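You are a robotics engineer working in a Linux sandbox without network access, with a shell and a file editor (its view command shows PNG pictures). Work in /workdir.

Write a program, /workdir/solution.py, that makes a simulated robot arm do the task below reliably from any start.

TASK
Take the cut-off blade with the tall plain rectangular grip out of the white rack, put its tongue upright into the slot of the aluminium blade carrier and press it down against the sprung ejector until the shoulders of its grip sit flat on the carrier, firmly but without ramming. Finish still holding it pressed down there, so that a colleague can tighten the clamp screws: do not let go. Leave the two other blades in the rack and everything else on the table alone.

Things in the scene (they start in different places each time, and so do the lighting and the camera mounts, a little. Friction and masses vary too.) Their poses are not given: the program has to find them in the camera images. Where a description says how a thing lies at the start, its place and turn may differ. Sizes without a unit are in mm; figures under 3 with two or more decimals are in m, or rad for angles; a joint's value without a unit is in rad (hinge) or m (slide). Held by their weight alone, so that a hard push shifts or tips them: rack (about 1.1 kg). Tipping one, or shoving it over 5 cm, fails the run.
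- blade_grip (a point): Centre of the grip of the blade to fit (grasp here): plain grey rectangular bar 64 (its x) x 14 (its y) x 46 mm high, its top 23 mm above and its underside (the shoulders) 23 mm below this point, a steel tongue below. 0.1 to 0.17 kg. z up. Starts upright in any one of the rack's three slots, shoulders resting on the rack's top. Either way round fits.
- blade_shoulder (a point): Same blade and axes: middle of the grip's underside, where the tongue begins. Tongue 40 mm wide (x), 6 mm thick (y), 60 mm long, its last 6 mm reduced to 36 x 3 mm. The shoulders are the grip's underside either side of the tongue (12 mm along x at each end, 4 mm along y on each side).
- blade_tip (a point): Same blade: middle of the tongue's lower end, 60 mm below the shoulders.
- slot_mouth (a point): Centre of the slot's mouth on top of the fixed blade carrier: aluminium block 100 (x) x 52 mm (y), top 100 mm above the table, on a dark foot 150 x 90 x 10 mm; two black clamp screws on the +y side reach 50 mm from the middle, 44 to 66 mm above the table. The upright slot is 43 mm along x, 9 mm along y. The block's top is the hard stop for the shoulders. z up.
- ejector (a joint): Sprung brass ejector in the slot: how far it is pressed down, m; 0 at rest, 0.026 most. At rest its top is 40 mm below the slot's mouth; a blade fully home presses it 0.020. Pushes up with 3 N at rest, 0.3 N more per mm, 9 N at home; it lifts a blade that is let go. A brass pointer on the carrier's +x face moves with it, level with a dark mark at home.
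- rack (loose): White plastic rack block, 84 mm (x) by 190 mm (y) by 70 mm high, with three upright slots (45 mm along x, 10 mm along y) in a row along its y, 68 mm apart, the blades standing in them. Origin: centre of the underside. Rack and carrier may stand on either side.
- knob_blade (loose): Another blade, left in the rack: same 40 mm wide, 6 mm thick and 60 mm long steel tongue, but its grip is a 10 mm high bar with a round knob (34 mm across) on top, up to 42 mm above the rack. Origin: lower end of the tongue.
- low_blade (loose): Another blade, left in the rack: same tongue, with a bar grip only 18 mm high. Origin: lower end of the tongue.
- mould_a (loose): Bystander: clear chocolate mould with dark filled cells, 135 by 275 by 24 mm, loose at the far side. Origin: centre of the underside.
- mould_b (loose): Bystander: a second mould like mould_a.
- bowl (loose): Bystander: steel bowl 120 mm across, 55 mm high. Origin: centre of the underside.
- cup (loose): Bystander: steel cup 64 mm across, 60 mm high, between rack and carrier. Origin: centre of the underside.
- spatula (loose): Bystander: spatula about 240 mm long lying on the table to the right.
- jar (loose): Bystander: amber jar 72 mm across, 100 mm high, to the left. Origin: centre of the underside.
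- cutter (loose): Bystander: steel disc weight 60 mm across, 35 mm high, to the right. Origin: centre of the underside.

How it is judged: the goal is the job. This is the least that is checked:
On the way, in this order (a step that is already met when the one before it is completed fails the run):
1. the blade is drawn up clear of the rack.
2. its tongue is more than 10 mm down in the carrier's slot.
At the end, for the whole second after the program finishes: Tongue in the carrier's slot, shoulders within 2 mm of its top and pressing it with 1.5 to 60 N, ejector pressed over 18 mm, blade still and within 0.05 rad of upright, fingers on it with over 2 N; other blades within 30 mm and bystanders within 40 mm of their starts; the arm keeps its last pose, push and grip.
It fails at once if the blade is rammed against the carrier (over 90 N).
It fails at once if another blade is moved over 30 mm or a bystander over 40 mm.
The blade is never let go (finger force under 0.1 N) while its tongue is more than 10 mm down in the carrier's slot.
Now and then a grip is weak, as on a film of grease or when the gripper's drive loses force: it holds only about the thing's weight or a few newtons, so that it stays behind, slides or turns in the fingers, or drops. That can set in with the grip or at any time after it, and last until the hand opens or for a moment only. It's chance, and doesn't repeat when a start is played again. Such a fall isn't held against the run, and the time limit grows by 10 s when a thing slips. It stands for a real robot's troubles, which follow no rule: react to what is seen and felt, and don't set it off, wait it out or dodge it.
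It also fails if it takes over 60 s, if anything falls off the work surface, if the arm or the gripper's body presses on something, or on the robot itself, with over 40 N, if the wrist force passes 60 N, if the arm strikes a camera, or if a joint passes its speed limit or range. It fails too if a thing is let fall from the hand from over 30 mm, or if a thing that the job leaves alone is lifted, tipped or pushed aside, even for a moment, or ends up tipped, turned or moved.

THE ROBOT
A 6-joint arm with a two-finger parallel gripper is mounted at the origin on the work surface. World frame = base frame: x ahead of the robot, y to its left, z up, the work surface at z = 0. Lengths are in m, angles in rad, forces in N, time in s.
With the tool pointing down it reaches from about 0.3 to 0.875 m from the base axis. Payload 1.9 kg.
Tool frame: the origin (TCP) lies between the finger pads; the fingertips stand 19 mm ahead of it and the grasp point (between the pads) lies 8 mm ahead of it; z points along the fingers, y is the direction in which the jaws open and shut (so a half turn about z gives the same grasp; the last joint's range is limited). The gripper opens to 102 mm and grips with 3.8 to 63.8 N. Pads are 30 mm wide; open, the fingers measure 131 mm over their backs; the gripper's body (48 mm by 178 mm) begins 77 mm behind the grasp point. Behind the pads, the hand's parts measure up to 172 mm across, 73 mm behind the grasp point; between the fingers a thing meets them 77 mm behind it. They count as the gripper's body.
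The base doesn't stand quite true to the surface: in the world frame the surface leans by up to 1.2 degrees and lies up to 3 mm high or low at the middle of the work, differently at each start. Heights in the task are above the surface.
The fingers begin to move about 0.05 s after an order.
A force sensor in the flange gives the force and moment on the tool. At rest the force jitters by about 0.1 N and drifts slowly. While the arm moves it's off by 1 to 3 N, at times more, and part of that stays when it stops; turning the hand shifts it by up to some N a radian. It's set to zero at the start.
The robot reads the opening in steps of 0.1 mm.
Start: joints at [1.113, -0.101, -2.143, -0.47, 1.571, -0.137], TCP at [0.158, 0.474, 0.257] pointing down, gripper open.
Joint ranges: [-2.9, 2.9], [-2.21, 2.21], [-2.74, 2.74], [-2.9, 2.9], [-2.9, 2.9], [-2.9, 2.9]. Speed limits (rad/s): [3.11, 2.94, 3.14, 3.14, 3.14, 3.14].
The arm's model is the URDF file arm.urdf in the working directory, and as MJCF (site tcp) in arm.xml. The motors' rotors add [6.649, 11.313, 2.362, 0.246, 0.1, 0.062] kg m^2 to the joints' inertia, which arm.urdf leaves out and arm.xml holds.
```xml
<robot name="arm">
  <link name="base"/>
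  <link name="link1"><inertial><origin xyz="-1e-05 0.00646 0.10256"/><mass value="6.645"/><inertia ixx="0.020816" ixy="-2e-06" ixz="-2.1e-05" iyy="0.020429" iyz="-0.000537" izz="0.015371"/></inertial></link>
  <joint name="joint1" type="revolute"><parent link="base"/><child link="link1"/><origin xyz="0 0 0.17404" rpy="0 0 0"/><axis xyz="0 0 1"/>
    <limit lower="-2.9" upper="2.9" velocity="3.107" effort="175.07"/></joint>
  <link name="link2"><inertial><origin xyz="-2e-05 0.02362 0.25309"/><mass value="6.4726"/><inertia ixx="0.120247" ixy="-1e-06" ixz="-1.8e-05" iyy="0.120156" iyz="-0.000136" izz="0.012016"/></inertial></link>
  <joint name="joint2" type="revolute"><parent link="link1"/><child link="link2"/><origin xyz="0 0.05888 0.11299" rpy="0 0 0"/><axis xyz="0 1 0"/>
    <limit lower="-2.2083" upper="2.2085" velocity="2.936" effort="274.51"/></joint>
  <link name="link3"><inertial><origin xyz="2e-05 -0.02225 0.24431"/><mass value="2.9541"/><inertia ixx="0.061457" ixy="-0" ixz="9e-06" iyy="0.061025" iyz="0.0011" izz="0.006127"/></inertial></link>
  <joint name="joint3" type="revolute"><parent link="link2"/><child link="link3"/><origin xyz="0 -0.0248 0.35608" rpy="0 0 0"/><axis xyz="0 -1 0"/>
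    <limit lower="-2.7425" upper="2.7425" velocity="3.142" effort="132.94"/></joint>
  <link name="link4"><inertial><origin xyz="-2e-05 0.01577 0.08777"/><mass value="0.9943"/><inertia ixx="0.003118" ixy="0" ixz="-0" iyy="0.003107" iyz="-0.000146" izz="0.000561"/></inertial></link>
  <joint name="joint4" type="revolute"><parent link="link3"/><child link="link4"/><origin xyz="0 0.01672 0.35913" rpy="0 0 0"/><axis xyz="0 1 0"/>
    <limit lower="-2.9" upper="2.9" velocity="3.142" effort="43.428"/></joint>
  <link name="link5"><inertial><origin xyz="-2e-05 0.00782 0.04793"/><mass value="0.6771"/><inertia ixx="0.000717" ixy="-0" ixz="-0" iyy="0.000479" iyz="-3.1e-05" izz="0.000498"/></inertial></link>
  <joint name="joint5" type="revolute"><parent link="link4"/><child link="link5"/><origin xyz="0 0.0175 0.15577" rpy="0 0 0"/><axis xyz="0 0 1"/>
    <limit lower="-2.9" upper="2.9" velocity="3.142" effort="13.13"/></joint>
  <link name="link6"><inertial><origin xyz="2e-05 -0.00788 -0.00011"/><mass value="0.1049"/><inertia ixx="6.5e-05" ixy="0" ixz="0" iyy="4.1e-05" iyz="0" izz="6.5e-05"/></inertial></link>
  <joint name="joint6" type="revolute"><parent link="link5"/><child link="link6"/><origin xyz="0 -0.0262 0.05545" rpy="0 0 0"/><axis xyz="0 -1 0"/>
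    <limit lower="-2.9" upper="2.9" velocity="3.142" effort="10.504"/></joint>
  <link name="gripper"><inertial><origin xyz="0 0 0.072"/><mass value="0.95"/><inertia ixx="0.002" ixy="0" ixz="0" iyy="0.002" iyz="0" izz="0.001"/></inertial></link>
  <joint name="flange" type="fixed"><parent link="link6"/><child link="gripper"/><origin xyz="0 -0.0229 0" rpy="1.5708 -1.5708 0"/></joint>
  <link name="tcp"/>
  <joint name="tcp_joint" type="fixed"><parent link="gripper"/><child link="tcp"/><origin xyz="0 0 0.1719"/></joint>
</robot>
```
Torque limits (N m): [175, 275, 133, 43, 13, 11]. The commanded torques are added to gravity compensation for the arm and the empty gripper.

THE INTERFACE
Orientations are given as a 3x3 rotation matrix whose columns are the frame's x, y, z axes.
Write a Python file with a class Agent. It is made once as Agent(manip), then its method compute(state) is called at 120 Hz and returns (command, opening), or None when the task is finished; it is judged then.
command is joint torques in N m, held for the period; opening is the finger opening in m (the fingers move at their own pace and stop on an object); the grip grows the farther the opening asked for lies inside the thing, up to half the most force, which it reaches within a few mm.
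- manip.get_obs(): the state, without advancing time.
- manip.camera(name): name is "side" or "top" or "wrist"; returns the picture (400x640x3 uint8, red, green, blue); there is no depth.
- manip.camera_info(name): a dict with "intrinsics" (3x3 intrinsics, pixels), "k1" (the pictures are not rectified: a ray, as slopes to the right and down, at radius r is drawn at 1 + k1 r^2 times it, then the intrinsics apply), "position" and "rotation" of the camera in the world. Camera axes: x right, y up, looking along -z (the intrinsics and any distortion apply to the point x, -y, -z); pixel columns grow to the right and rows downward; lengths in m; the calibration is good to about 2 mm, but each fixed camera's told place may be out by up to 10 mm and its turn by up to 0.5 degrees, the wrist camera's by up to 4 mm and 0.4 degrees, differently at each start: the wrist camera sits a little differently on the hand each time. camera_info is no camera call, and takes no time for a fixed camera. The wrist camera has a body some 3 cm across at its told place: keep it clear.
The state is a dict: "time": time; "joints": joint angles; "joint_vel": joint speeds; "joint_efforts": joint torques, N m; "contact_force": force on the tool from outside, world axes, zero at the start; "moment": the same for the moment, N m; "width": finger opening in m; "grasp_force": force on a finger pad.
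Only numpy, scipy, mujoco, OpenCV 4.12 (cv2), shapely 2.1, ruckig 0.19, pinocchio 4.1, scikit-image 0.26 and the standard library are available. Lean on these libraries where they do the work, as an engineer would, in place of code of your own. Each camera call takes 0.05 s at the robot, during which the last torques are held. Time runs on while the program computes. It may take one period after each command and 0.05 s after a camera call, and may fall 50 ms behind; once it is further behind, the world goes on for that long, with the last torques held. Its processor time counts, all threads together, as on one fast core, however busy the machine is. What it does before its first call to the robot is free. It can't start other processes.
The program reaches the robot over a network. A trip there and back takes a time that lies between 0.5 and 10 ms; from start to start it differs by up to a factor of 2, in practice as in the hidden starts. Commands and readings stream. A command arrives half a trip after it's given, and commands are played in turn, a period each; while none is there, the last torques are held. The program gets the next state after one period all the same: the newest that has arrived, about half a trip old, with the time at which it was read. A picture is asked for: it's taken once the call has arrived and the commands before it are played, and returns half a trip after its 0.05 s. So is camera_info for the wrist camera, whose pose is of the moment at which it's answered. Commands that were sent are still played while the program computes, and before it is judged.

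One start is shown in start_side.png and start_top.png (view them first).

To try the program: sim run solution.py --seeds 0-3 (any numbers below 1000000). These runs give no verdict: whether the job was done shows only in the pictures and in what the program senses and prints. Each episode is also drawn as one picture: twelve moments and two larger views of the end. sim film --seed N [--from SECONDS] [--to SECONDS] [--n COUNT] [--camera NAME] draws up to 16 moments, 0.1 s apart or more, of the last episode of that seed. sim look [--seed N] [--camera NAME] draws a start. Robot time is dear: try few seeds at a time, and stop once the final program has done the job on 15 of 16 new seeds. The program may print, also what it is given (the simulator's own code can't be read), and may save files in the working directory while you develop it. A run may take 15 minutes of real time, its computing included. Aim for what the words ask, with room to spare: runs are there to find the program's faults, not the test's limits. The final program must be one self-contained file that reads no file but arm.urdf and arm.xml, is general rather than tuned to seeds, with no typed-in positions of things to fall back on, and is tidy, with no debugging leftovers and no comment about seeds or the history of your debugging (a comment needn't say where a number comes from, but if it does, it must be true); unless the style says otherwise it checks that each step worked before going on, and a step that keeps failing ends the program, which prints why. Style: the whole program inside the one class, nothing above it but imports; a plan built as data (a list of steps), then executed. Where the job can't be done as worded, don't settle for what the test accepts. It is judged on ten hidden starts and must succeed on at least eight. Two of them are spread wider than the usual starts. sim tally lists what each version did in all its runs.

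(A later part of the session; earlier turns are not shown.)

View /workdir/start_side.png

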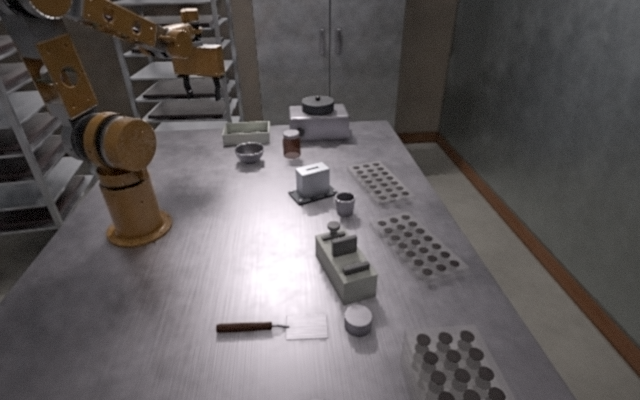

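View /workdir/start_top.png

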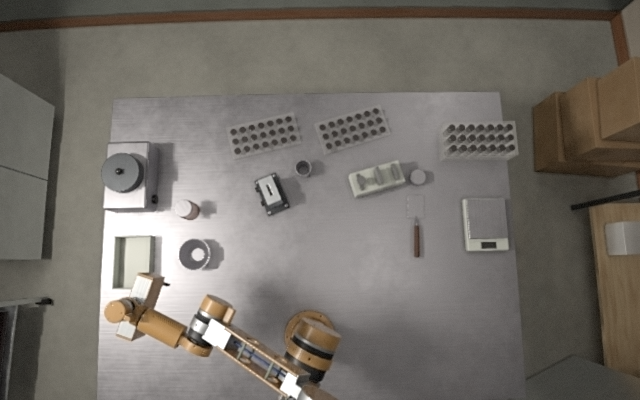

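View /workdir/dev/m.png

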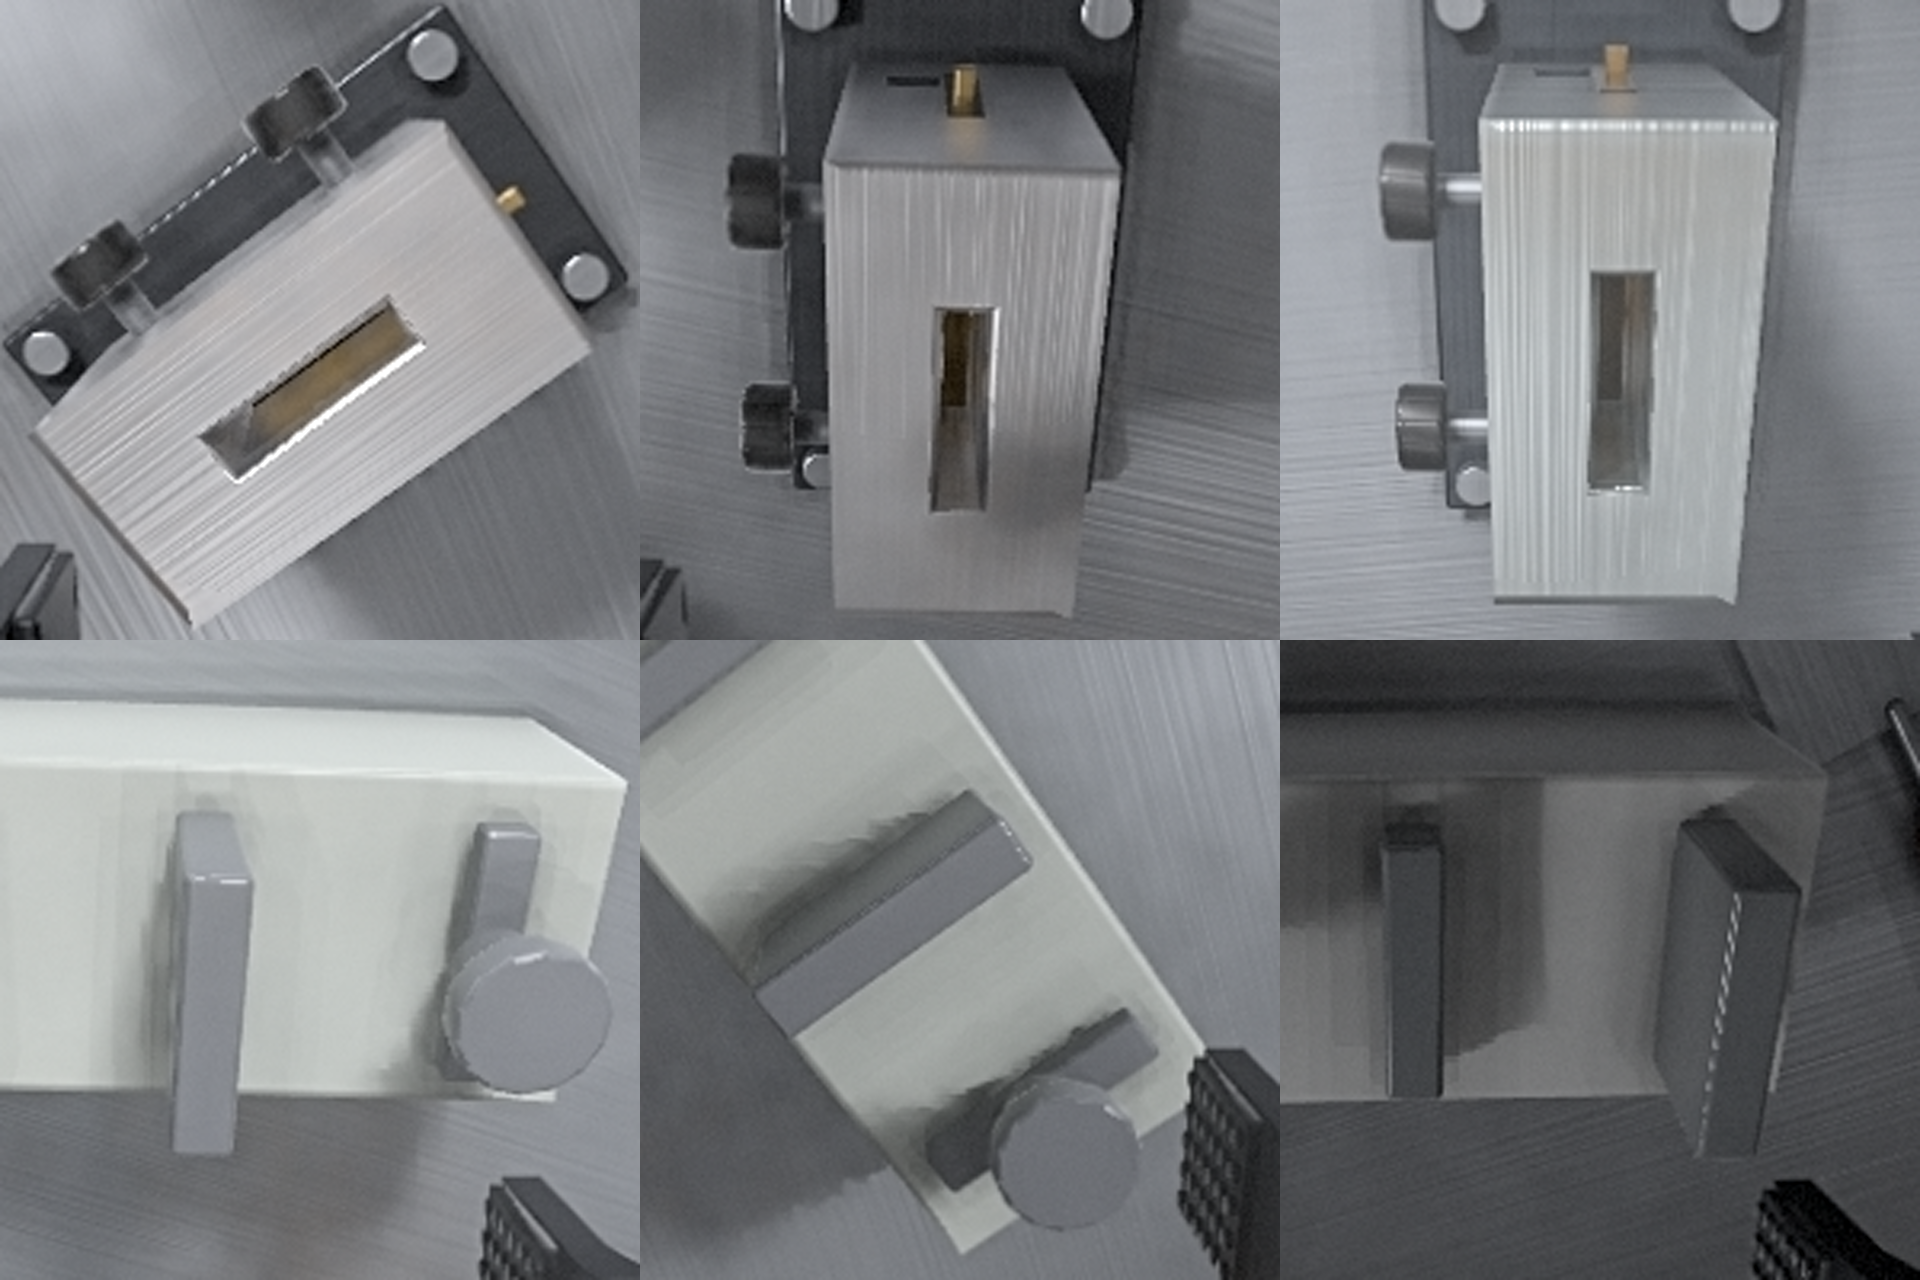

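```bash
cd /workdir; cat > dev/vis.py <<'E'
import itertools
from types import SimpleNamespace

import cv2
import numpy as np
from scipy.optimize import approx_fprime


class Vis:
    # Shapes, as boxes (centre, half sizes) in each thing's own frame. A blade's origin is the middle of its shoulders.
    RACK_TOP, CARRIER_TOP, TONGUE, GRIP_HEIGHT = 0.070, 0.100, 0.060, 0.046
    SLOTS = (-0.068, 0.0, 0.068)
    BOXES = {
        "rack": [((0, 0, 0.035), (0.042, 0.095, 0.035))],
        "carrier": [((0, 0, 0.055), (0.050, 0.026, 0.045)), ((0, 0, 0.005), (0.075, 0.045, 0.005))],
        "blade": [((0, 0, 0.023), (0.032, 0.007, 0.023)), ((0, 0, -0.027), (0.020, 0.003, 0.027))],
        "low": [((0, 0, 0.009), (0.032, 0.007, 0.009))],
        "knob": [((0, 0, 0.005), (0.032, 0.007, 0.005))],
    }
    # Level rectangles for the coarse search: height, half sizes, centres along y, weight.
    OUTLINES = {
        "rack": [(0.070, 0.042, 0.095, (0,), 0.7), (0.088, 0.032, 0.007, SLOTS, 0.3)],
        "carrier": [(0.100, 0.050, 0.026, (0,), 0.4), (0.010, 0.075, 0.045, (0,), 0.4),
                    (0.100, 0.0215, 0.005, (0,), 0.2)],
    }

    def setup(self):
        self.edges = {name: self.edge_samples(name) for name in self.BOXES}
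        self.frames = {}
        self.add_frame("surface", None, (0.55, 0, 0, 0, 0, 0), (0, 0, 0.003, 0.012, 0.012, 0))
        self.add_frame("wrist", None, np.zeros(6), [0.003] * 3 + [0.005] * 3)
        for name in ("top", "side"):
            self.add_frame(name, None, np.zeros(6), [0.007] * 3 + [0.006] * 3)

    @staticmethod
    def transform(pos=(0, 0, 0), rotvec=(0, 0, 0)):
        T = np.eye(4)
        T[:3, :3], T[:3, 3] = cv2.Rodrigues(np.array(rotvec, float))[0], pos
        return T

    @staticmethod
    def apply(T, points):
        return points @ T[:3, :3].T + T[:3, 3]

    def add_frame(self, name, parent, value, spread):
        value = np.array(value, float)
        self.frames[name] = SimpleNamespace(parent=parent, value=value, prior=value.copy(), spread=np.array(spread, float))

    def pose(self, name, tool=None):
        if name is None:
            return np.eye(4)
        if name == "tool":
            return tool
        frame = self.frames[name]
        return self.pose(frame.parent, tool) @ self.transform(frame.value[:3], frame.value[3:])

    def edge_samples(self, name):
        lines = []
        for centre, half in self.BOXES[name]:
            corners = [np.add(centre, np.multiply(half, s)) for s in itertools.product((-1, 1), repeat=3)]
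            lines += [(a, b) for a, b in itertools.combinations(corners, 2) if np.count_nonzero(a - b) == 1]
        if name == "carrier":
            ring = np.array([(x * 0.022, y * 0.0058, self.CARRIER_TOP) for x, y in ((1, 1), (1, -1), (-1, -1), (-1, 1))])
            lines += zip(ring, np.roll(ring, 1, 0))
        if name == "knob":
            ring = np.array([(0.017 * np.cos(a), 0.017 * np.sin(a), 0.042) for a in np.arange(20) * np.pi / 10])
            lines += zip(ring, np.roll(ring, 1, 0))
        points, tangents = [], []
        for a, b in lines:
            length = np.linalg.norm(b - a)
            count = max(1, round(length / 0.006))
            points += [a + (b - a) * (i + 0.5) / count for i in range(count)]
            tangents += [(b - a) / length] * count
        return np.array(points), np.array(tangents)

    def make_view(self, camera, image, info, tool, width):
        told = self.transform(info["position"])
        told[:3, :3] = info["rotation"]
        return SimpleNamespace(camera=camera, image=np.log(image.astype(np.float32) + 12), told=told,
                               K=np.array(info["intrinsics"]), k1=info["k1"], tool=tool, width=width)

    def eye(self, view):
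        return view.told @ self.pose(view.camera)

    def project(self, view, points):
        eye = self.eye(view)
        ray = (points - eye[:3, 3]) @ eye[:3, :3]
        slope = ray[..., :2] * (1, -1) / -ray[..., 2:]
        r2 = np.minimum((slope ** 2).sum(-1, keepdims=True), 2.0)
        return slope * (1 + view.k1 * r2) * np.diag(view.K)[:2] + view.K[:2, 2]

    def hidden(self, view, points, names):
        side = view.width / 2
        hand = [((0, 0, -0.110), (0.027, 0.092, 0.046))]
        for s in (-1, 1):
            hand += [((0, s * (side + 0.009), -0.002), (0.017, 0.010, 0.023)),
                     ((0, s * (side + 0.026), -0.045), (0.019, 0.022, 0.022))]
        solids = [(view.tool, hand)] + [(self.pose(name, view.tool), self.BOXES[name]) for name in names]
        if "knob" in names:
            solids.append((self.pose("knob"), [((0, 0, 0.030), (0.012, 0.012, 0.012))]))
        blocked = np.zeros(len(points), bool)
        for T, boxes in solids:
            local = self.apply(np.linalg.inv(T), np.vstack([points, self.eye(view)[:3, 3]]))
            start, ray = local[:-1], local[-1] - local[:-1] + 1e-12
            for centre, half in boxes:
                half = np.array(half) - 0.0002
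                a, b = (centre - half - start) / ray, (centre + half - start) / ray
                blocked |= np.minimum(a, b).max(1).clip(0) < np.maximum(a, b).min(1).clip(None, 1)
        return blocked

    def match_edges(self, view, name, reach, blockers):
        T = self.pose(name, view.tool)
        local, tangents = self.edges[name]
        points = self.apply(T, local)
        pixel = self.project(view, points)
        along = self.project(view, self.apply(T, local + 0.001 * tangents)) - pixel
        length = np.linalg.norm(along, axis=1)
        inside = ((pixel > 8) & (pixel < np.array(view.image.shape[1::-1]) - 8)).all(1)
        seen = inside & (length > 0.25 * length.max()) & ~self.hidden(view, points, blockers)
        if not seen.any():
            return None
        pixel, along = pixel[seen], along[seen] / length[seen, None]
        normal = along[:, ::-1] * (1, -1)
        across = np.arange(-reach - 1.5, reach + 1.6, 0.5)
        grid = pixel[:, None] + across[:, None] * normal[:, None]
        profile = np.mean([cv2.remap(view.image, (grid + k * along[:, None]).astype(np.float32), None, cv2.INTER_LINEAR)
                           for k in (-3, -1.5, 0, 1.5, 3)], 0)
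        step = profile[:, 4:] + profile[:, 3:-1] - profile[:, 1:-3] - profile[:, :-4]
        grey = step.mean(2)
        contrast = np.sqrt(grey ** 2 + 6 * step.var(2)) / 2
        across = across[2:-2]
        peak = (contrast[:, 1:-1] >= contrast[:, :-2]) & (contrast[:, 1:-1] > contrast[:, 2:])
        merit = peak * np.sqrt(contrast[:, 1:-1]) * np.exp(-0.7 * (across[1:-1] / reach) ** 2)
        best, row = merit.argmax(1) + 1, np.arange(len(pixel))
        left, mid, right = (contrast[row, best + k] for k in (-1, 0, 1))
        shift = across[best] + 0.25 * ((right - left) / (2 * mid - left - right + 1e-6)).clip(-1, 1)
        return SimpleNamespace(view=view, name=name, local=local[seen], normal=normal, shift=shift,
                               found=pixel + shift[:, None] * normal,
                               weight=peak.any(1) * mid ** 2 / (mid ** 2 + 0.05 ** 2))

    def fit(self, free, pairs, reaches, blockers):
        frames = [self.frames[name] for name in free]
        masks = [f.spread > 0 for f in frames]
        splits = np.cumsum([m.sum() for m in masks])[:-1]
        prior = np.concatenate([f.prior[m] for f, m in zip(frames, masks)])
        spread = np.concatenate([f.spread[m] for f, m in zip(frames, masks)])
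        x = np.concatenate([f.value[m] for f, m in zip(frames, masks)])

        def store(x):
            for f, m, part in zip(frames, masks, np.split(x, splits)):
                f.value[m] = part

        def misfit(x):
            store(x)
            return np.concatenate([
                ((self.project(m.view, self.apply(self.pose(m.name, m.view.tool), m.local)) - m.found) * m.normal).sum(1)
                for m in matches])

        for reach in reaches:
            matches = [m for view, name in pairs if (m := self.match_edges(view, name, reach, blockers))]
            if not matches:
                return 0.0
            strength = np.concatenate([m.weight for m in matches])
            J, error, step = approx_fprime(x, misfit, 1e-6), misfit(x), np.zeros(len(x))
            for _ in range(6):
                weight = 0.5 * strength / (1 + ((error + J @ step) / (0.3 * reach)) ** 2)
                step = np.linalg.solve(J.T * weight @ J + np.diag(spread ** -2.0),
                                       (prior - x) / spread ** 2 - J.T @ (weight * error))
            x = x + step
            store(x)
        self.dbg = matches; self.cov=np.linalg.inv(J.T * weight @ J + np.diag(spread ** -2.0))
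        return float(np.mean(strength * np.exp(-0.5 * (misfit(x) / 1.2) ** 2)))

    def search(self, view, outlines, centre, extent, cell, yaws, count=1):
        margin = int(0.11 / cell)
        X, Y = np.meshgrid(*[c + cell * np.arange(-int(e / cell) - margin, int(e / cell) + margin + 1)
                             for c, e in zip(centre, extent)])
        image = cv2.GaussianBlur(view.image, (0, 0), 1.0) if view.camera == "wrist" else view.image
        tensors = []
        for height, *_ in outlines:
            pixel = self.project(view, np.dstack([X, Y, np.full_like(X, height)])).astype(np.float32)
            plane = cv2.GaussianBlur(cv2.remap(image, pixel, None, cv2.INTER_LINEAR, borderMode=cv2.BORDER_REPLICATE), (0, 0), 0.8)
            grey = plane.mean(2, keepdims=True)
            plane = grey + 3 * (plane - grey)
            gx, gy = cv2.Sobel(plane, -1, 1, 0) / 8, cv2.Sobel(plane, -1, 0, 1) / 8
            norm = (gx ** 2 + gy ** 2).mean(2) + 0.012 ** 2
            tensors.append(((gx ** 2 - gy ** 2).mean(2) / norm, 2 * (gx * gy).mean(2) / norm))
        X, Y = X[margin:-margin, margin:-margin], Y[margin:-margin, margin:-margin]
        rows, cols = X.shape
        scores = np.zeros((len(yaws), rows, cols), np.float32)
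        for score, yaw in zip(scores, yaws):
            turn = self.transform(rotvec=(0, 0, yaw))[:2, :2]
            for (_, hx, hy, centres, weight), (t0, t1) in zip(outlines, tensors):
                facing = t0 * np.float32(np.cos(2 * yaw)) + t1 * np.float32(np.sin(2 * yaw))
                sides = []
                for s in (-1, 1):
                    sides.append((1, [(s * hx, c + y) for c in centres for y in np.linspace(-hy, hy, int(hy / 0.004) + 2)[1:-1]]))
                    sides.append((-1, [(x, c + s * hy) for c in centres for x in np.linspace(-hx, hx, int(hx / 0.004) + 2)[1:-1]]))
                total = sum(len(points) for _, points in sides)
                for sign, points in sides:
                    cells = np.rint(np.array(points) @ turn.T / cell).astype(int) + margin
                    score += sign * weight / total * sum(facing[v:v + rows, u:u + cols] for u, v in cells)
        best, found = scores.max(0), []
        for _ in range(count):
            i = np.unravel_index(best.argmax(), best.shape)
            found.append(np.array([X[i], Y[i], yaws[scores[:, i[0], i[1]].argmax()], best[i]]))
            best[np.hypot(X - X[i], Y - Y[i]) < 0.06] = -1
        return found

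    def place(self, name, x, y, yaw):
        origin = self.frames["surface"].value
        self.add_frame(name, "surface", (x - origin[0], y - origin[1], 0, 0, 0, yaw), (0.02, 0.02, 0, 0, 0, 0.2))

    def seat(self, name, slot):
        self.add_frame(name, "rack", (0, slot, self.RACK_TOP, 0, 0, 0), (0.002, 0.0015, 0, 0, 0, 0.03))

    def draw(self, view):
        im = cv2.resize((np.exp(view.image)-12).clip(0,255).astype(np.uint8)[..., ::-1], None, fx=2, fy=2)
        for m in self.dbg:
            if m.view is view:
                p = self.project(view, self.apply(self.pose(m.name, view.tool), m.local))
                for a, b, w in zip(p, m.found, m.weight):
                    cv2.circle(im, tuple((a * 2 + 1).astype(int)), 1, (0, 255, 0) if w > .5 and abs(a - b).max() < 1.2 else (0, 0, 255), -1)
        return im
E
cat > dev/t1.py <<'E'
import sys,pickle,time; sys.path.insert(0,'dev')
from vis import *
import mujoco
cv2.setNumThreads(1)
np.set_printoptions(precision=4,suppress=True,linewidth=200)
m=mujoco.MjModel.from_xml_path('arm.xml');dd=mujoco.MjData(m)
def fk(q):
    dd.qpos[:]=q;mujoco.mj_kinematics(m,dd);T=np.eye(4);T[:3,:3]=dd.site_xmat[0].reshape(3,3);T[:3,3]=dd.site_xpos[0];return T
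out=[]
for f in ('282854','285734'):
    d=pickle.load(open(f'dev/c_{f}.pkl','rb')); V=Vis();V.setup()
    t=time.time()
    top=V.make_view('top',*d['top'],np.eye(4),.1); pairs=[]
    for name,tag in (('carrier','car'),('rack','rack')):
        c=V.search(top,V.OUTLINES[name],(0.55,0),(0.27,0.48),0.003,np.radians(np.arange(-90,90,5)),3); print(name,c,time.time()-t)
        views=[V.make_view('wrist',v['img'],v['info'],fk(v['q']),.102) for v in d['views'] if v['tag']==tag]
        for v in views:
            r=V.search(v,V.OUTLINES[name],c[0][:2],(0.04,0.04),0.002,c[0][2]+np.radians(np.arange(-10,11,2)))[0]; print('  ',r)
        V.place(name,*r[:3]); p=[(v,name) for v in views]; pairs+=p
        s=V.fit([name,'surface','wrist'],pairs,(10,7,4,3,2),[n for n in ('carrier','rack') if n in V.frames]); print(name,s,V.frames[name].value,V.frames['surface'].value,V.frames['wrist'].value,time.time()-t)
    S=np.zeros((3,3))
    for i,k in enumerate(('blade','low','knob')):
        for j,y in enumerate(V.SLOTS):
            V.seat(k,y); S[i,j]=V.fit([k],[(v,k) for v in views],(4,2),['rack',k])
    print(S,time.time()-t)
    perm=max(itertools.permutations(range(3)),key=lambda p:S[range(3),p].sum())
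    for k,j in zip(('blade','low','knob'),perm): V.seat(k,V.SLOTS[j]); pairs+=[(v,k) for v in views]
    al=['carrier','rack','blade','low','knob']
    s=V.fit(al+['surface','wrist'],pairs,(4,3,2,2),al); print(s,time.time()-t)
    for k in al+['surface','wrist']: print(k,V.frames[k].value)
    print(np.sqrt(np.diag(V.cov)))
    vs=[]
    for v,_ in pairs[:6]: vs.append(V.draw(v)[:620,330:970])
    out+= [np.hstack(vs[:3]),np.hstack(vs[3:])]
cv2.imwrite('dev/m.png',np.vstack(out[:2]));cv2.imwrite('dev/m2.png',np.vstack(out[2:]))
E
OMP_NUM_THREADS=1 python dev/t1.py
```

View /workdir/dev/m.png

```text
carrier [array([0.514 , 0.288 , 0.2618, 0.8546]), array([ 0.763 , -0.24  , -1.5708,  0.4307]), array([ 0.484 , -0.309 ,  1.2217,  0.4284])] 0.29744935035705566
   [0.504  0.278  0.2269 0.6808]
   [0.498  0.28   0.2618 0.7045]
   [0.5    0.288  0.192  0.7212]
carrier 0.815509278879817 [-0.0452  0.2851  0.      0.      0.      0.2304] [0.55   0.     0.0019 0.0109 0.0058 0.    ] [-0.0013  0.0032  0.0016  0.0032 -0.0023 -0.0009] 0.5133135318756104
rack [array([ 0.469 , -0.324 , -0.3491,  0.6173]), array([0.808 , 0.174 , 0.    , 0.4341]), array([ 0.766 , -0.135 ,  0.    ,  0.3956])] 0.7379605770111084
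   [ 0.463  -0.332  -0.3491  0.7527]
   [ 0.465  -0.33   -0.3491  0.6362]
   [ 0.463  -0.332  -0.3491  0.6441]
rack 0.7727464743729467 [-0.0853 -0.3294  0.      0.      0.     -0.3353] [0.55   0.     0.0018 0.009  0.0041 0.    ] [-0.0018  0.004  -0.      0.0022 -0.0039 -0.0016] 1.0304880142211914
[[0.7442 0.3953 0.3591]
 [0.4836 0.7453 0.441 ]
 [0.3804 0.4496 0.646 ]] 1.246020793914795
0.772825088309619 1.904991865158081
carrier [-0.0452  0.2849  0.      0.      0.      0.2302]
rack [-0.0854 -0.3294  0.      0.      0.     -0.3352]
blade [ 0.     -0.0681  0.07    0.      0.      0.005 ]
low [ 0.0003 -0.0001  0.07    0.      0.     -0.0037]
knob [ 0.0002  0.0678  0.07    0.      0.     -0.0009]
surface [0.55   0.     0.0022 0.0085 0.0048 0.    ]
wrist [-0.0017  0.0039  0.001   0.0014 -0.0039 -0.0015]
[0.0002 0.0001 0.0048 0.0002 0.0002 0.0047 0.0003 0.0002 0.0063 0.0003 0.0002 0.0065 0.0002 0.0003 0.0093 0.0006 0.0008 0.0024 0.0005 0.0005 0.0006 0.002  0.0022 0.0041]
carrier [array([ 0.598 , -0.219 , -0.0873,  0.855 ]), array([0.352 , 0.318 , 0.3491, 0.4766]), array([ 0.736 , -0.177 , -0.8727,  0.4148])] 0.23136305809020996
   [ 0.602  -0.235  -0.0873  0.7292]
   [ 0.608  -0.233  -0.0873  0.8193]
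   [ 0.608  -0.233  -0.0873  0.9203]
carrier 0.8082700545296616 [ 0.0573 -0.2363  0.      0.      0.     -0.0892] [ 0.55    0.     -0.0015 -0.0029  0.0169  0.    ] [ 0.0021  0.0029  0.0033  0.0015 -0.0034 -0.0025] 0.41805148124694824
rack [array([0.382 , 0.261 , 0.3491, 0.8271]), array([ 0.604 , -0.207 , -1.5708,  0.4708]), array([0.292 , 0.237 , 0.2618, 0.4599])] 0.6225135326385498
   [0.39   0.249  0.3142 0.6659]
   [0.39   0.243  0.3142 0.721 ]
   [0.39   0.245  0.3142 0.7812]
rack 0.7701412580729629 [-0.16    0.2451  0.      0.      0.      0.3147] [ 0.55    0.     -0.0005  0.0007  0.018   0.    ] [ 0.0028  0.0033  0.0027  0.0007 -0.0008 -0.0021] 0.8977377414703369
[[0.2721 0.6377 0.4954]
 [0.3689 0.4074 0.7279]
 [0.6048 0.2784 0.4533]] 1.0928535461425781
0.7460674278942296 1.7457623481750488
carrier [ 0.0569 -0.2358  0.      0.      0.     -0.0883]
rack [-0.1601  0.2451  0.      0.      0.      0.3162]
blade [-0.0003 -0.0002  0.07    0.      0.      0.005 ]
low [-0.0005  0.0678  0.07    0.      0.     -0.0037]
knob [-0.0002 -0.0682  0.07    0.      0.      0.0026]
surface [ 0.55    0.     -0.0011  0.0005  0.0176  0.    ]
wrist [ 0.0029  0.0028  0.0014  0.0034  0.0001 -0.0007]
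[0.0002 0.0001 0.0048 0.0002 0.0002 0.0047 0.0004 0.0002 0.0066 0.0004 0.0002 0.0073 0.0003 0.0003 0.0099 0.0006 0.0013 0.0023 0.0006 0.0005 0.0006 0.002  0.0023 0.0042]
```

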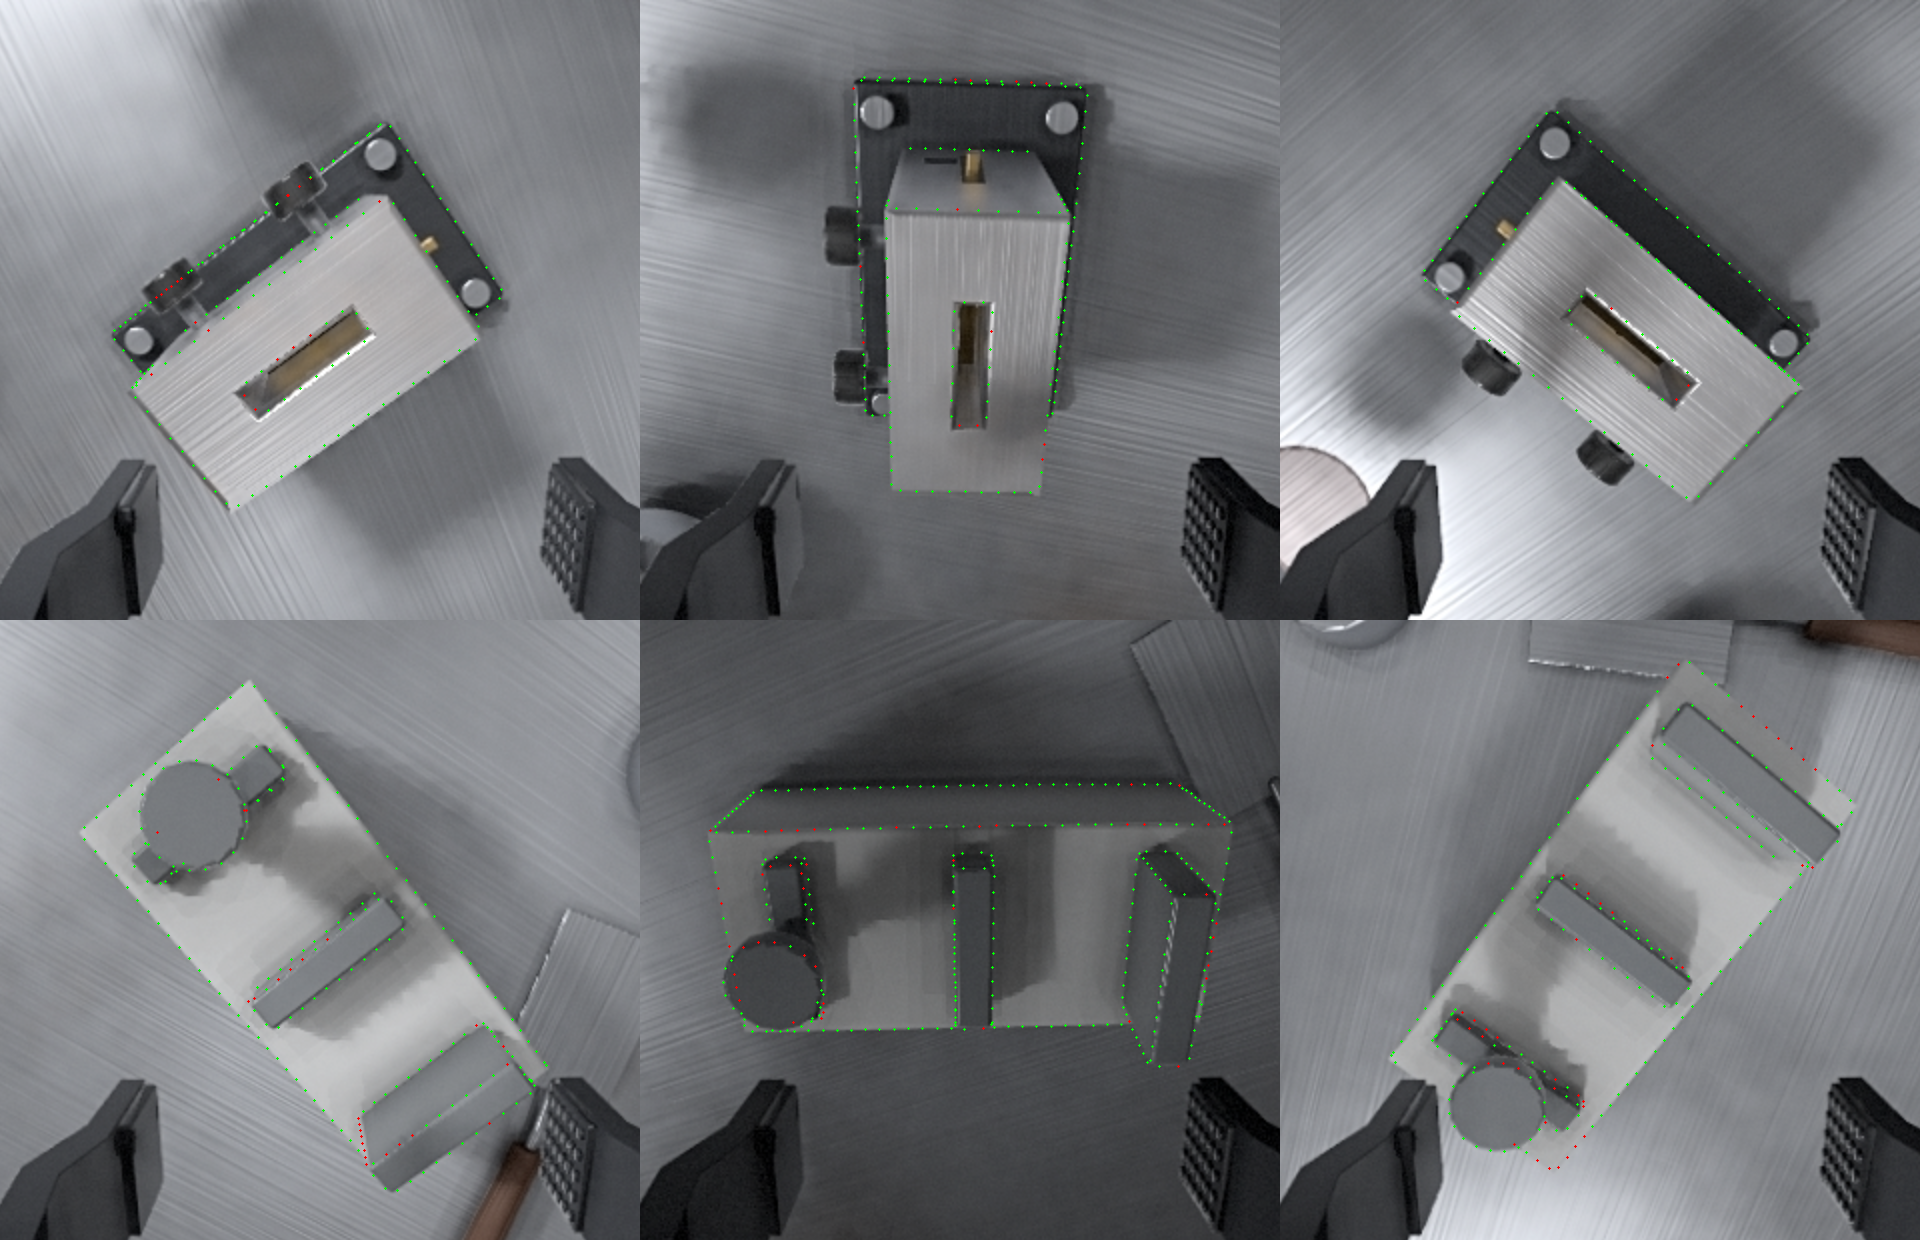

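```bash
cd /workdir; cat > dev/head.py <<'E'
import itertools
from types import SimpleNamespace

import cv2
import mujoco
import numpy as np
from scipy.optimize import approx_fprime


class Agent:
    DT = 1 / 120
    SPEED_LIMIT = np.array([3.11, 2.94, 3.14, 3.14, 3.14, 3.14])
    DRY_FRICTION = np.array([2.2, 2.4, 1.6, 0.65, 0.16, 0.15])
    VISCOUS_FRICTION = np.array([2.3, 2.3, 1.2, 0.25, 0.15, 0.1])
    BANDWIDTH = 22.0
    OPEN, NARROW = 0.102, 0.040
    GRASP_HEIGHT = 0.033
    PRESS = 21.0

    def __init__(self, manip):
        cv2.setNumThreads(1)
        self.manip = manip
        self.model = mujoco.MjModel.from_xml_path("arm.xml")
        self.model.opt.gravity[:] = 0
        self.data = mujoco.MjData(self.model)
        self.setup()
        self.state = manip.get_obs()
        self.q, self.qd, self.integral = np.array(self.state["joints"]), np.zeros(6), np.zeros(6)
        self.target = self.kinematics(self.q)[0]
        self.opening = self.OPEN
        self.force = np.zeros(3)
        self.pairs = []
        self.job = self.run()

    def compute(self, state):
        self.state = state
        self.force += 0.3 * (state["contact_force"] - self.force)
        try:
            next(self.job)
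        except StopIteration:
            return None
        return self.servo(), self.opening

    def kinematics(self, q):
        self.data.qpos[:] = q
        mujoco.mj_kinematics(self.model, self.data)
        mujoco.mj_comPos(self.model, self.data)
        T, J = np.eye(4), np.zeros((6, 6))
        T[:3, :3], T[:3, 3] = self.data.site_xmat[0].reshape(3, 3), self.data.site_xpos[0]
        mujoco.mj_jacSite(self.model, self.data, J[:3], J[3:], 0)
        return T, J

    def tool(self):
        return self.kinematics(self.state["joints"])[0]

    @staticmethod
    def rotvec(R):
        quat, vec = np.zeros(4), np.zeros(3)
        mujoco.mju_mat2Quat(quat, R.flatten())
        mujoco.mju_quat2Vel(vec, quat, 1)
        return vec

    def inverse(self, q, goal, iterations=2):
        for _ in range(iterations):
            T, J = self.kinematics(q)
            error = np.r_[goal[:3, 3] - T[:3, 3], self.rotvec(goal[:3, :3] @ T[:3, :3].T)]
            q = q + np.linalg.solve(J.T @ J + 1e-6 * np.eye(6), J.T @ error)
        return q

    def servo(self):
        q = self.inverse(self.q, self.target)
        qd = (q - self.q) / self.DT
        qdd = ((qd - self.qd) / self.DT).clip(-15, 15)
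        error = self.q - self.qd * self.DT - self.state["joints"]
        rate = self.qd - self.state["joint_vel"]
        self.q, self.qd = q, qd
        self.data.qpos[:], self.data.qvel[:] = self.state["joints"], qd
        mujoco.mj_forward(self.model, self.data)
        M = np.zeros((6, 6))
        mujoco.mj_fullM(self.model, self.data, M)
        w = self.BANDWIDTH
        self.integral += 4 * w * w * self.DT * M @ error
        friction = self.DRY_FRICTION * np.tanh((qd + 4 * error) / 0.015) + self.VISCOUS_FRICTION * qd
        self.err = error
        return M @ (qdd + w * w * error + 1.6 * w * rate) + self.data.qfrc_bias + self.integral + friction

    def wait(self, seconds):
        for _ in range(round(seconds / self.DT)):
            yield

    def path(self, start, goal):
        polar = [np.array([np.hypot(*T[:2, 3]), np.arctan2(T[1, 3], T[0, 3]), T[2, 3]]) for T in (start, goal)]
        turns = [self.transform(rotvec=(0, 0, -p[1]))[:3, :3] @ T[:3, :3] for p, T in zip(polar, (start, goal))]
        turn = self.rotvec(turns[1] @ turns[0].T)

        def at(s):
            radius, bearing, height = polar[0] + s * (polar[1] - polar[0])
            T = self.transform((radius, 0, height), s * turn)
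            T[:3, :3] = T[:3, :3] @ turns[0]
            return self.transform(rotvec=(0, 0, bearing)) @ T
        return at

    def move(self, goal, speed=0.45):
        at = self.path(self.target, goal)
        joints = [self.q]
        for s in np.linspace(0.125, 1, 8):
            joints.append(self.inverse(joints[-1], at(s), 3))
        sweep = 8 * np.abs(np.diff(joints, axis=0)).max(0)
        distance = np.linalg.norm(goal[:3, 3] - self.target[:3, 3])
        duration = max(0.3, distance / speed + 0.3, (1.875 * sweep / (0.7 * self.SPEED_LIMIT)).max(), np.sqrt(sweep.max() * 0.7))
        for s in np.linspace(0, 1, int(duration / self.DT) + 1)[1:]:
            self.target = at(s ** 3 * (10 - 15 * s + 6 * s * s))
            yield

    def look(self, camera, settle=0.15):
        yield from self.wait(settle)
        image, info = self.manip.camera(camera), self.manip.camera_info(camera)
        self.state = self.manip.get_obs()
        view = self.make_view(camera, image, info, self.tool(), self.state["width"])
        if camera == "wrist":
            self.mount = np.linalg.inv(view.tool) @ view.told
        yield
        return view

    def facing_out(self, T):
        return T if T[:2, 0] @ T[:2, 3] > 0 else T @ self.transform(rotvec=(0, 0, np.pi))

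    def view_pose(self, point, yaw, tilt, distance):
        T = self.transform(rotvec=(0, 0, yaw)) @ self.transform(rotvec=(np.pi, 0, 0)) @ self.transform(rotvec=(0, -tilt, 0))
        T[:3, 3] = point - self.apply(T @ self.mount, distance * np.array([0, 0.12, -1]))
        return T

    def run(self):
        top = yield from self.look("top", 0)
        yield from self.look("wrist", 0)
        for name, height, distance, sign in (("carrier", 0.1, 0.23, 1), ("rack", 0.09, 0.26, -1)):
            x, y, yaw, score = self.search(top, self.OUTLINES[name], (0.55, 0), (0.27, 0.48), 0.003, np.radians(np.arange(-90, 90, 5)))[0]
            yield
            if np.cos(yaw) * x + np.sin(yaw) * y < 0:
                yaw -= np.sign(yaw) * np.pi
            views = []
            for turn, tilt in ((0.8 * sign, 0), (0, 0.25), (-0.8 * sign, 0)):
                yield from self.move(self.view_pose(np.array([x, y, height]), yaw + turn, tilt, distance))
                views.append((yield from self.look("wrist")))
            found = self.search(views[1], self.OUTLINES[name], (x, y), (0.04, 0.04), 0.002, yaw + np.radians(np.arange(-10, 11, 2)))[0]
            self.place(name, *found[:3])
            self.pairs += [(v, name) for v in views]
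            s = self.fit([name, "surface", "wrist"], self.pairs, (10, 7, 4, 3, 2), [n for n in ("carrier", "rack") if n in self.frames])
            print(name, np.round([x, y, yaw, score], 3), found.round(3), round(s, 2))
            yield
        kinds = ("blade", "low", "knob")
        S = np.zeros((3, 3))
        for i, j in itertools.product(range(3), repeat=2):
            self.seat(kinds[i], self.SLOTS[j])
            S[i, j] = self.fit([kinds[i]], [(v, kinds[i]) for v in views], (4, 2), ["rack", kinds[i]])
        order = max(itertools.permutations(range(3)), key=lambda p: S[range(3), p].sum())
        print(S.round(2).tolist(), order)
        for k, j in zip(kinds, order):
            self.seat(k, self.SLOTS[j])
            self.pairs += [(v, k) for v in views]
        things = ["carrier", "rack", *kinds]
        self.fit(things + ["surface", "wrist"], self.pairs, (3, 2, 2), things)
        for k in ("surface", "wrist", "blade"): print(k, self.frames[k].value.round(4))
        yield
        hold = self.transform((0, 0, self.GRASP_HEIGHT), (np.pi, 0, 0))
        up = lambda h: self.transform((0, 0, h))
        blade = self.facing_out(self.pose("blade"))
        self.opening = self.NARROW
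        yield from self.move(blade @ up(0.05) @ hold)
        yield from self.move(blade @ hold, 0.15)
        yield from self.look("wrist")
        self.opening = 0.0
        yield from self.wait(0.6)
        yield from self.look("wrist")
        yield from self.move(blade @ up(0.125) @ hold, 0.2)
        yield from self.look("wrist")
        yield from self.look("side", 0)
        slot = self.facing_out(self.pose("carrier")) @ up(0.1)
        yield from self.move(slot @ up(0.095) @ hold, 0.35)
        yield from self.move(slot @ up(0.068) @ hold, 0.2)
        yield from self.look("wrist")
        yield from self.look("side", 0)
        tare = self.force.copy()
        h, v = 0.068, 0.0
        for i in range(120 * 5):
            f = (self.force - tare) @ slot[:3, 2]
            want = min(0.03 if h > 0.006 else 0.008, 0.0008 * (self.PRESS - f) * (3 if h > 0.006 else 1))
            v += 0.15 * (want - v)
            h = max(h - v * self.DT, -0.008)
            self.target = slot @ up(h) @ hold
            if i % 24 == 0:
                e = (np.linalg.inv(slot) @ self.tool())[:3, 3] - (0, 0, self.GRASP_HEIGHT)
                print("%.1f" % self.state["time"], round(h * 1e3, 1), (e * 1e3).round(1), (self.force - tare).round(1), self.state["moment"].round(2), round(self.state["grasp_force"], 1), self.state["width"])
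            yield
        yield from self.look("wrist")
        yield from self.look("side", 0)

E
cat > dev/wrap.py <<'E'

import pickle as _pk
_Base = Agent
class Agent(_Base):
    def __init__(self, manip):
        self._log, self._views = [], []
        super().__init__(manip)
    def make_view(self, camera, image, info, tool, width):
        self._views.append(dict(camera=camera, image=image, info=info, tool=tool, width=width, t=self.state["time"],
                                frames={k: (f.parent, f.value.copy()) for k, f in self.frames.items()}))
        return super().make_view(camera, image, info, tool, width)
    def compute(self, s):
        try:
            r = super().compute(s)
        except Exception:
            import traceback; print(traceback.format_exc()); r = None
        self._log.append(np.r_[s["time"], self.tool()[:3, 3], self.target[:3, 3], s["contact_force"], s["moment"], s["width"], s["grasp_force"], self.opening, s["joints"], self.q])
        if r is None or (s["time"] > 58.5 and not hasattr(self, "_saved")):
            self._saved = 1
            name = "/workdir/dev/r_%d.pkl" % (self._views[0]["info"]["position"][0] * 1e6)
            _pk.dump(dict(views=self._views, log=np.array(self._log), frames={k: (f.parent, f.value.copy()) for k, f in self.frames.items()}), open(name, "wb")); print(name)
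        return r
E
(cat dev/head.py; sed -n '/^class Vis/,$p' dev/vis.py | tail -n +2; cat dev/wrap.py) > dev/v1.py; sim run dev/v1.py --seeds 2-3
```

```text
seed 2: ran (20.57 s, 1.01 s of it while the program computed)
  peaks (forces smoothed over 0.04 s; joint_speed as a share of its limit): {'wrist_N': 23.26, 'joint_speed': 0.68}
  printed:
    carrier [ 0.451  0.117 -0.436  0.902] [ 0.437  0.115 -0.436  0.809] 0.77
    rack [ 0.433 -0.309 -0.262  0.745] [ 0.427 -0.307 -0.297  0.73 ] 0.79
    [[0.35, 0.71, 0.42], [0.45, 0.55, 0.65], [0.74, 0.33, 0.51]] (1, 2, 0)
    surface [ 5.5e-01  0.0e+00 -2.5e-03  8.7e-03 -2.0e-04  0.0e+00]
    wrist [-0.0009  0.0038  0.0011  0.0037  0.0016 -0.0006]
    blade [-0.0003 -0.0002  0.07    0.      0.     -0.0027]
    13.9 68.0 [-0.2 -0.1 67.9] [0. 0. 0.] [-0.01 -0.02 -0.01] 31.9 0.013837
    14.1 63.1 [ 0.1  0.  63.6] [-0.2 -0.4  0.7] [-0.01 -0.   -0.02] 31.9 0.013837
    14.3 57.2 [ 0.   0.  57.7] [-0.8  0.2  0.3] [-0.01 -0.01 -0.04] 31.9 0.013837
    14.5 51.2 [ 0.   0.  51.7] [-0.6 -0.6  0.6] [-0.   -0.02 -0.03] 31.9 0.013837
    14.7 45.2 [-0.   0.  45.7] [-0.5 -0.2  0.7] [-0.   -0.02 -0.02] 31.9 0.013837
    14.9 39.2 [-0.  -0.  39.7] [-0.8 -0.2  0.6] [-0.02 -0.02 -0.04] 31.9 0.013837
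    15.1 33.2 [-0.   0.  33.7] [-1.8  0.4  0.8] [-0.01 -0.01 -0.04] 31.9 0.013837
    15.3 27.2 [-0.   0.  27.6] [-1.   0.   0.6] [-0.01 -0.01 -0.02] 31.9 0.013837
    15.5 21.2 [ 0.1  0.1 21.7] [-1.5  0.   3.1] [-0.04  0.17 -0.03] 31.9 0.013837
    15.7 15.2 [ 0.6  0.4 16.3] [-1.3 -0.1  5.3] [ 0.04  0.23 -0.02] 31.9 0.013837
    15.9 9.2 [ 0.6  0.4 10.4] [-1.5  0.5  7.2] [ 0.03  0.25 -0.02] 31.9 0.013837
    16.1 4.3 [0.6 0.4 5.3] [-2.   0.2  8.5] [ 0.03  0.28 -0.03] 31.9 0.013837
    16.3 2.5 [0.6 0.4 3.3] [-0.4 -0.4  8.8] [ 0.07  0.07 -0.01] 31.9 0.013837
    16.5 1.0 [0.9 0.6 2.2] [-3.7 -1.1 17.1] [-0.02  1.25  0.02] 31.9 0.013837
    16.7 0.9 [1.1 0.8 2.1] [-5.6 -1.2 24.3] [-0.05  1.46  0.01] 31.9 0.013837
    16.9 1.1 [1.  0.8 2.2] [-3.4 -1.1 20.9] [ 0.02  0.94 -0.  ] 31.9 0.013837
    17.1 1.0 [1.  0.8 2.2] [-1.1 -0.9 20.9] [ 0.04  0.46 -0.02] 31.9 0.013837
    17.3 1.0 [1.  0.7 2.2] [ 0.7 -0.9 21.5] [ 0.06 -0.02 -0.04] 31.9 0.013837
    17.5 1.1 [0.9 0.7 2.2] [ 2.8 -1.  21.1] [ 0.06 -0.56 -0.06] 31.9 0.013837
    17.7 1.2 [0.9 0.6 2.2] [ 4.4 -1.1 21.5] [ 0.08 -0.96 -0.06] 31.9 0.013837
    17.9 1.3 [0.7 0.5 2.2] [ 4.4 -1.1 22.9] [ 0.03 -0.99 -0.06] 31.9 0.013837
    18.1 1.7 [0.4 0.3 2.2] [ 4.8 -1.1 23.6] [ 0.04 -1.01 -0.05] 31.9 0.013837
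    18.3 2.1 [0.  0.1 2.1] [ 4.6 -0.3 23.5] [ 0.1  -1.   -0.05] 31.9 0.013837
    18.5 2.4 [-0.3 -0.   2.1] [ 3.9  0.2 21.6] [ 0.13 -1.   -0.04] 31.9 0.013837
    18.7 2.4 [-0.3 -0.1  2.1] [ 3.9  0.1 20.5] [ 0.14 -1.02 -0.05] 31.9 0.013837
    /workdir/dev/r_269283.pkl
seed 3: ran (20.7 s, 1.04 s of it while the program computed)
  peaks (forces smoothed over 0.04 s; joint_speed as a share of its limit): {'wrist_N': 23.4, 'joint_speed': 0.66}
  printed:
    carrier [ 0.418 -0.156 -0.349  0.946] [ 0.418 -0.15  -0.349  0.839] 0.81
    rack [0.55  0.219 0.087 0.746] [0.548 0.229 0.052 0.684] 0.79
    [[0.74, 0.41, 0.31], [0.42, 0.64, 0.45], [0.39, 0.45, 0.67]] (0, 1, 2)
    surface [ 0.55    0.     -0.0018  0.0054 -0.0184  0.    ]
    wrist [-0.0001  0.001  -0.0019  0.0062 -0.0006 -0.0016]
    blade [-0.0001 -0.068   0.07    0.      0.      0.0043]
    14.1 68.0 [-0.2 -0.1 67.9] [0. 0. 0.] [-0.04  0.02 -0.02] 31.9 0.013837
    14.3 63.1 [ 0.1 -0.1 63.6] [ 0.1 -0.2 -0.4] [-0.03  0.02 -0.02] 31.9 0.013837
    14.5 57.2 [ 0.  -0.1 57.7] [-0.3  0.4 -0.3] [-0.04  0.02 -0.03] 31.9 0.013837
    14.7 51.2 [-0.  -0.  51.7] [-0.7 -0.  -0. ] [-0.03  0.02 -0.01] 31.9 0.013837
    14.9 45.2 [ 0.   0.  45.7] [-0.5 -0.7 -0.3] [-0.04  0.01 -0.01] 31.9 0.013837
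    15.1 39.2 [ 0.   0.  39.7] [ 0.3 -0.8  0.2] [-0.05  0.02 -0.03] 31.9 0.013837
    15.3 33.2 [-0.   0.  33.6] [-0.4 -0.3 -0.1] [-0.04  0.02 -0.02] 31.9 0.013837
    15.5 27.2 [ 0.   0.  27.7] [ 0.6 -0.2 -0.4] [-0.04  0.03 -0.01] 31.9 0.013837
    15.7 21.2 [ 0.   0.  21.7] [ 1.3 -0.5 -0.2] [-0.04 -0.   -0.01] 31.9 0.013837
    15.9 15.2 [ 0.7 -0.1 16.3] [-0.6 -0.4  3.5] [ 0.04  0.21 -0.01] 31.9 0.013837
    16.1 9.2 [ 0.7 -0.1 10.3] [-1.4 -0.3  4.6] [ 0.04  0.25 -0.01] 31.9 0.013837
    16.3 4.3 [ 0.7 -0.1  5.3] [-0.7 -0.1  7. ] [ 0.08  0.26 -0.01] 31.9 0.013837
    16.5 2.5 [ 0.7 -0.1  3.3] [-0.7 -0.4  7.4] [ 0.02  0.12 -0.02] 31.9 0.013837
    16.7 0.9 [ 0.7 -0.1  1.7] [ 0.1 -0.8  7.9] [-0.05 -0.07 -0.03] 31.9 0.013837
    16.9 -0.7 [ 0.6 -0.1  0.1] [ 0.3 -0.2  8.3] [-0.14 -0.22 -0.01] 31.9 0.013837
    17.1 -1.6 [ 1.2 -0.2 -0.3] [-4.5  1.8 24.1] [0.59 1.38 0.  ] 31.9 0.013837
    17.3 -1.3 [ 1.2 -0.1 -0.3] [-2.8  1.1 20.6] [ 0.37  0.96 -0.01] 31.9 0.013837
    17.5 -1.3 [ 1.2 -0.1 -0.3] [-1.   0.2 20.6] [ 0.17  0.55 -0.01] 31.9 0.013837
    17.7 -1.4 [ 1.2 -0.1 -0.3] [ 0.4 -0.5 21.4] [ 0.01  0.24 -0.01] 31.9 0.013837
    17.9 -1.3 [ 1.1 -0.1 -0.3] [ 2.4 -1.2 21.2] [-0.23 -0.28 -0.01] 31.9 0.013837
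    18.1 -1.2 [ 1.1 -0.1 -0.3] [ 3.5 -2.  21.9] [-0.37 -0.57 -0.02] 31.9 0.013837
    18.3 -1.0 [ 0.8 -0.1 -0.3] [ 4.4 -2.3 23. ] [-0.38 -0.61 -0.02] 31.9 0.013837
    18.5 -0.7 [ 0.5 -0.  -0.3] [ 4.5 -2.9 22.8] [-0.42 -0.65 -0.03] 31.9 0.013837
    18.7 -0.5 [ 0.2  0.  -0.3] [ 4.2 -2.5 22.1] [-0.43 -0.68 -0.02] 31.9 0.013837
    18.9 -0.4 [ 0.1  0.  -0.3] [ 4.2 -2.4 21.6] [-0.47 -0.74 -0.02] 31.9 0.013837
    /workdir/dev/r_256277.pkl
seed 2 drawn, picture: /workdir/pics/film_9_2.png
seed 3 drawn, picture: /workdir/pics/film_9_3.png
2 run
```

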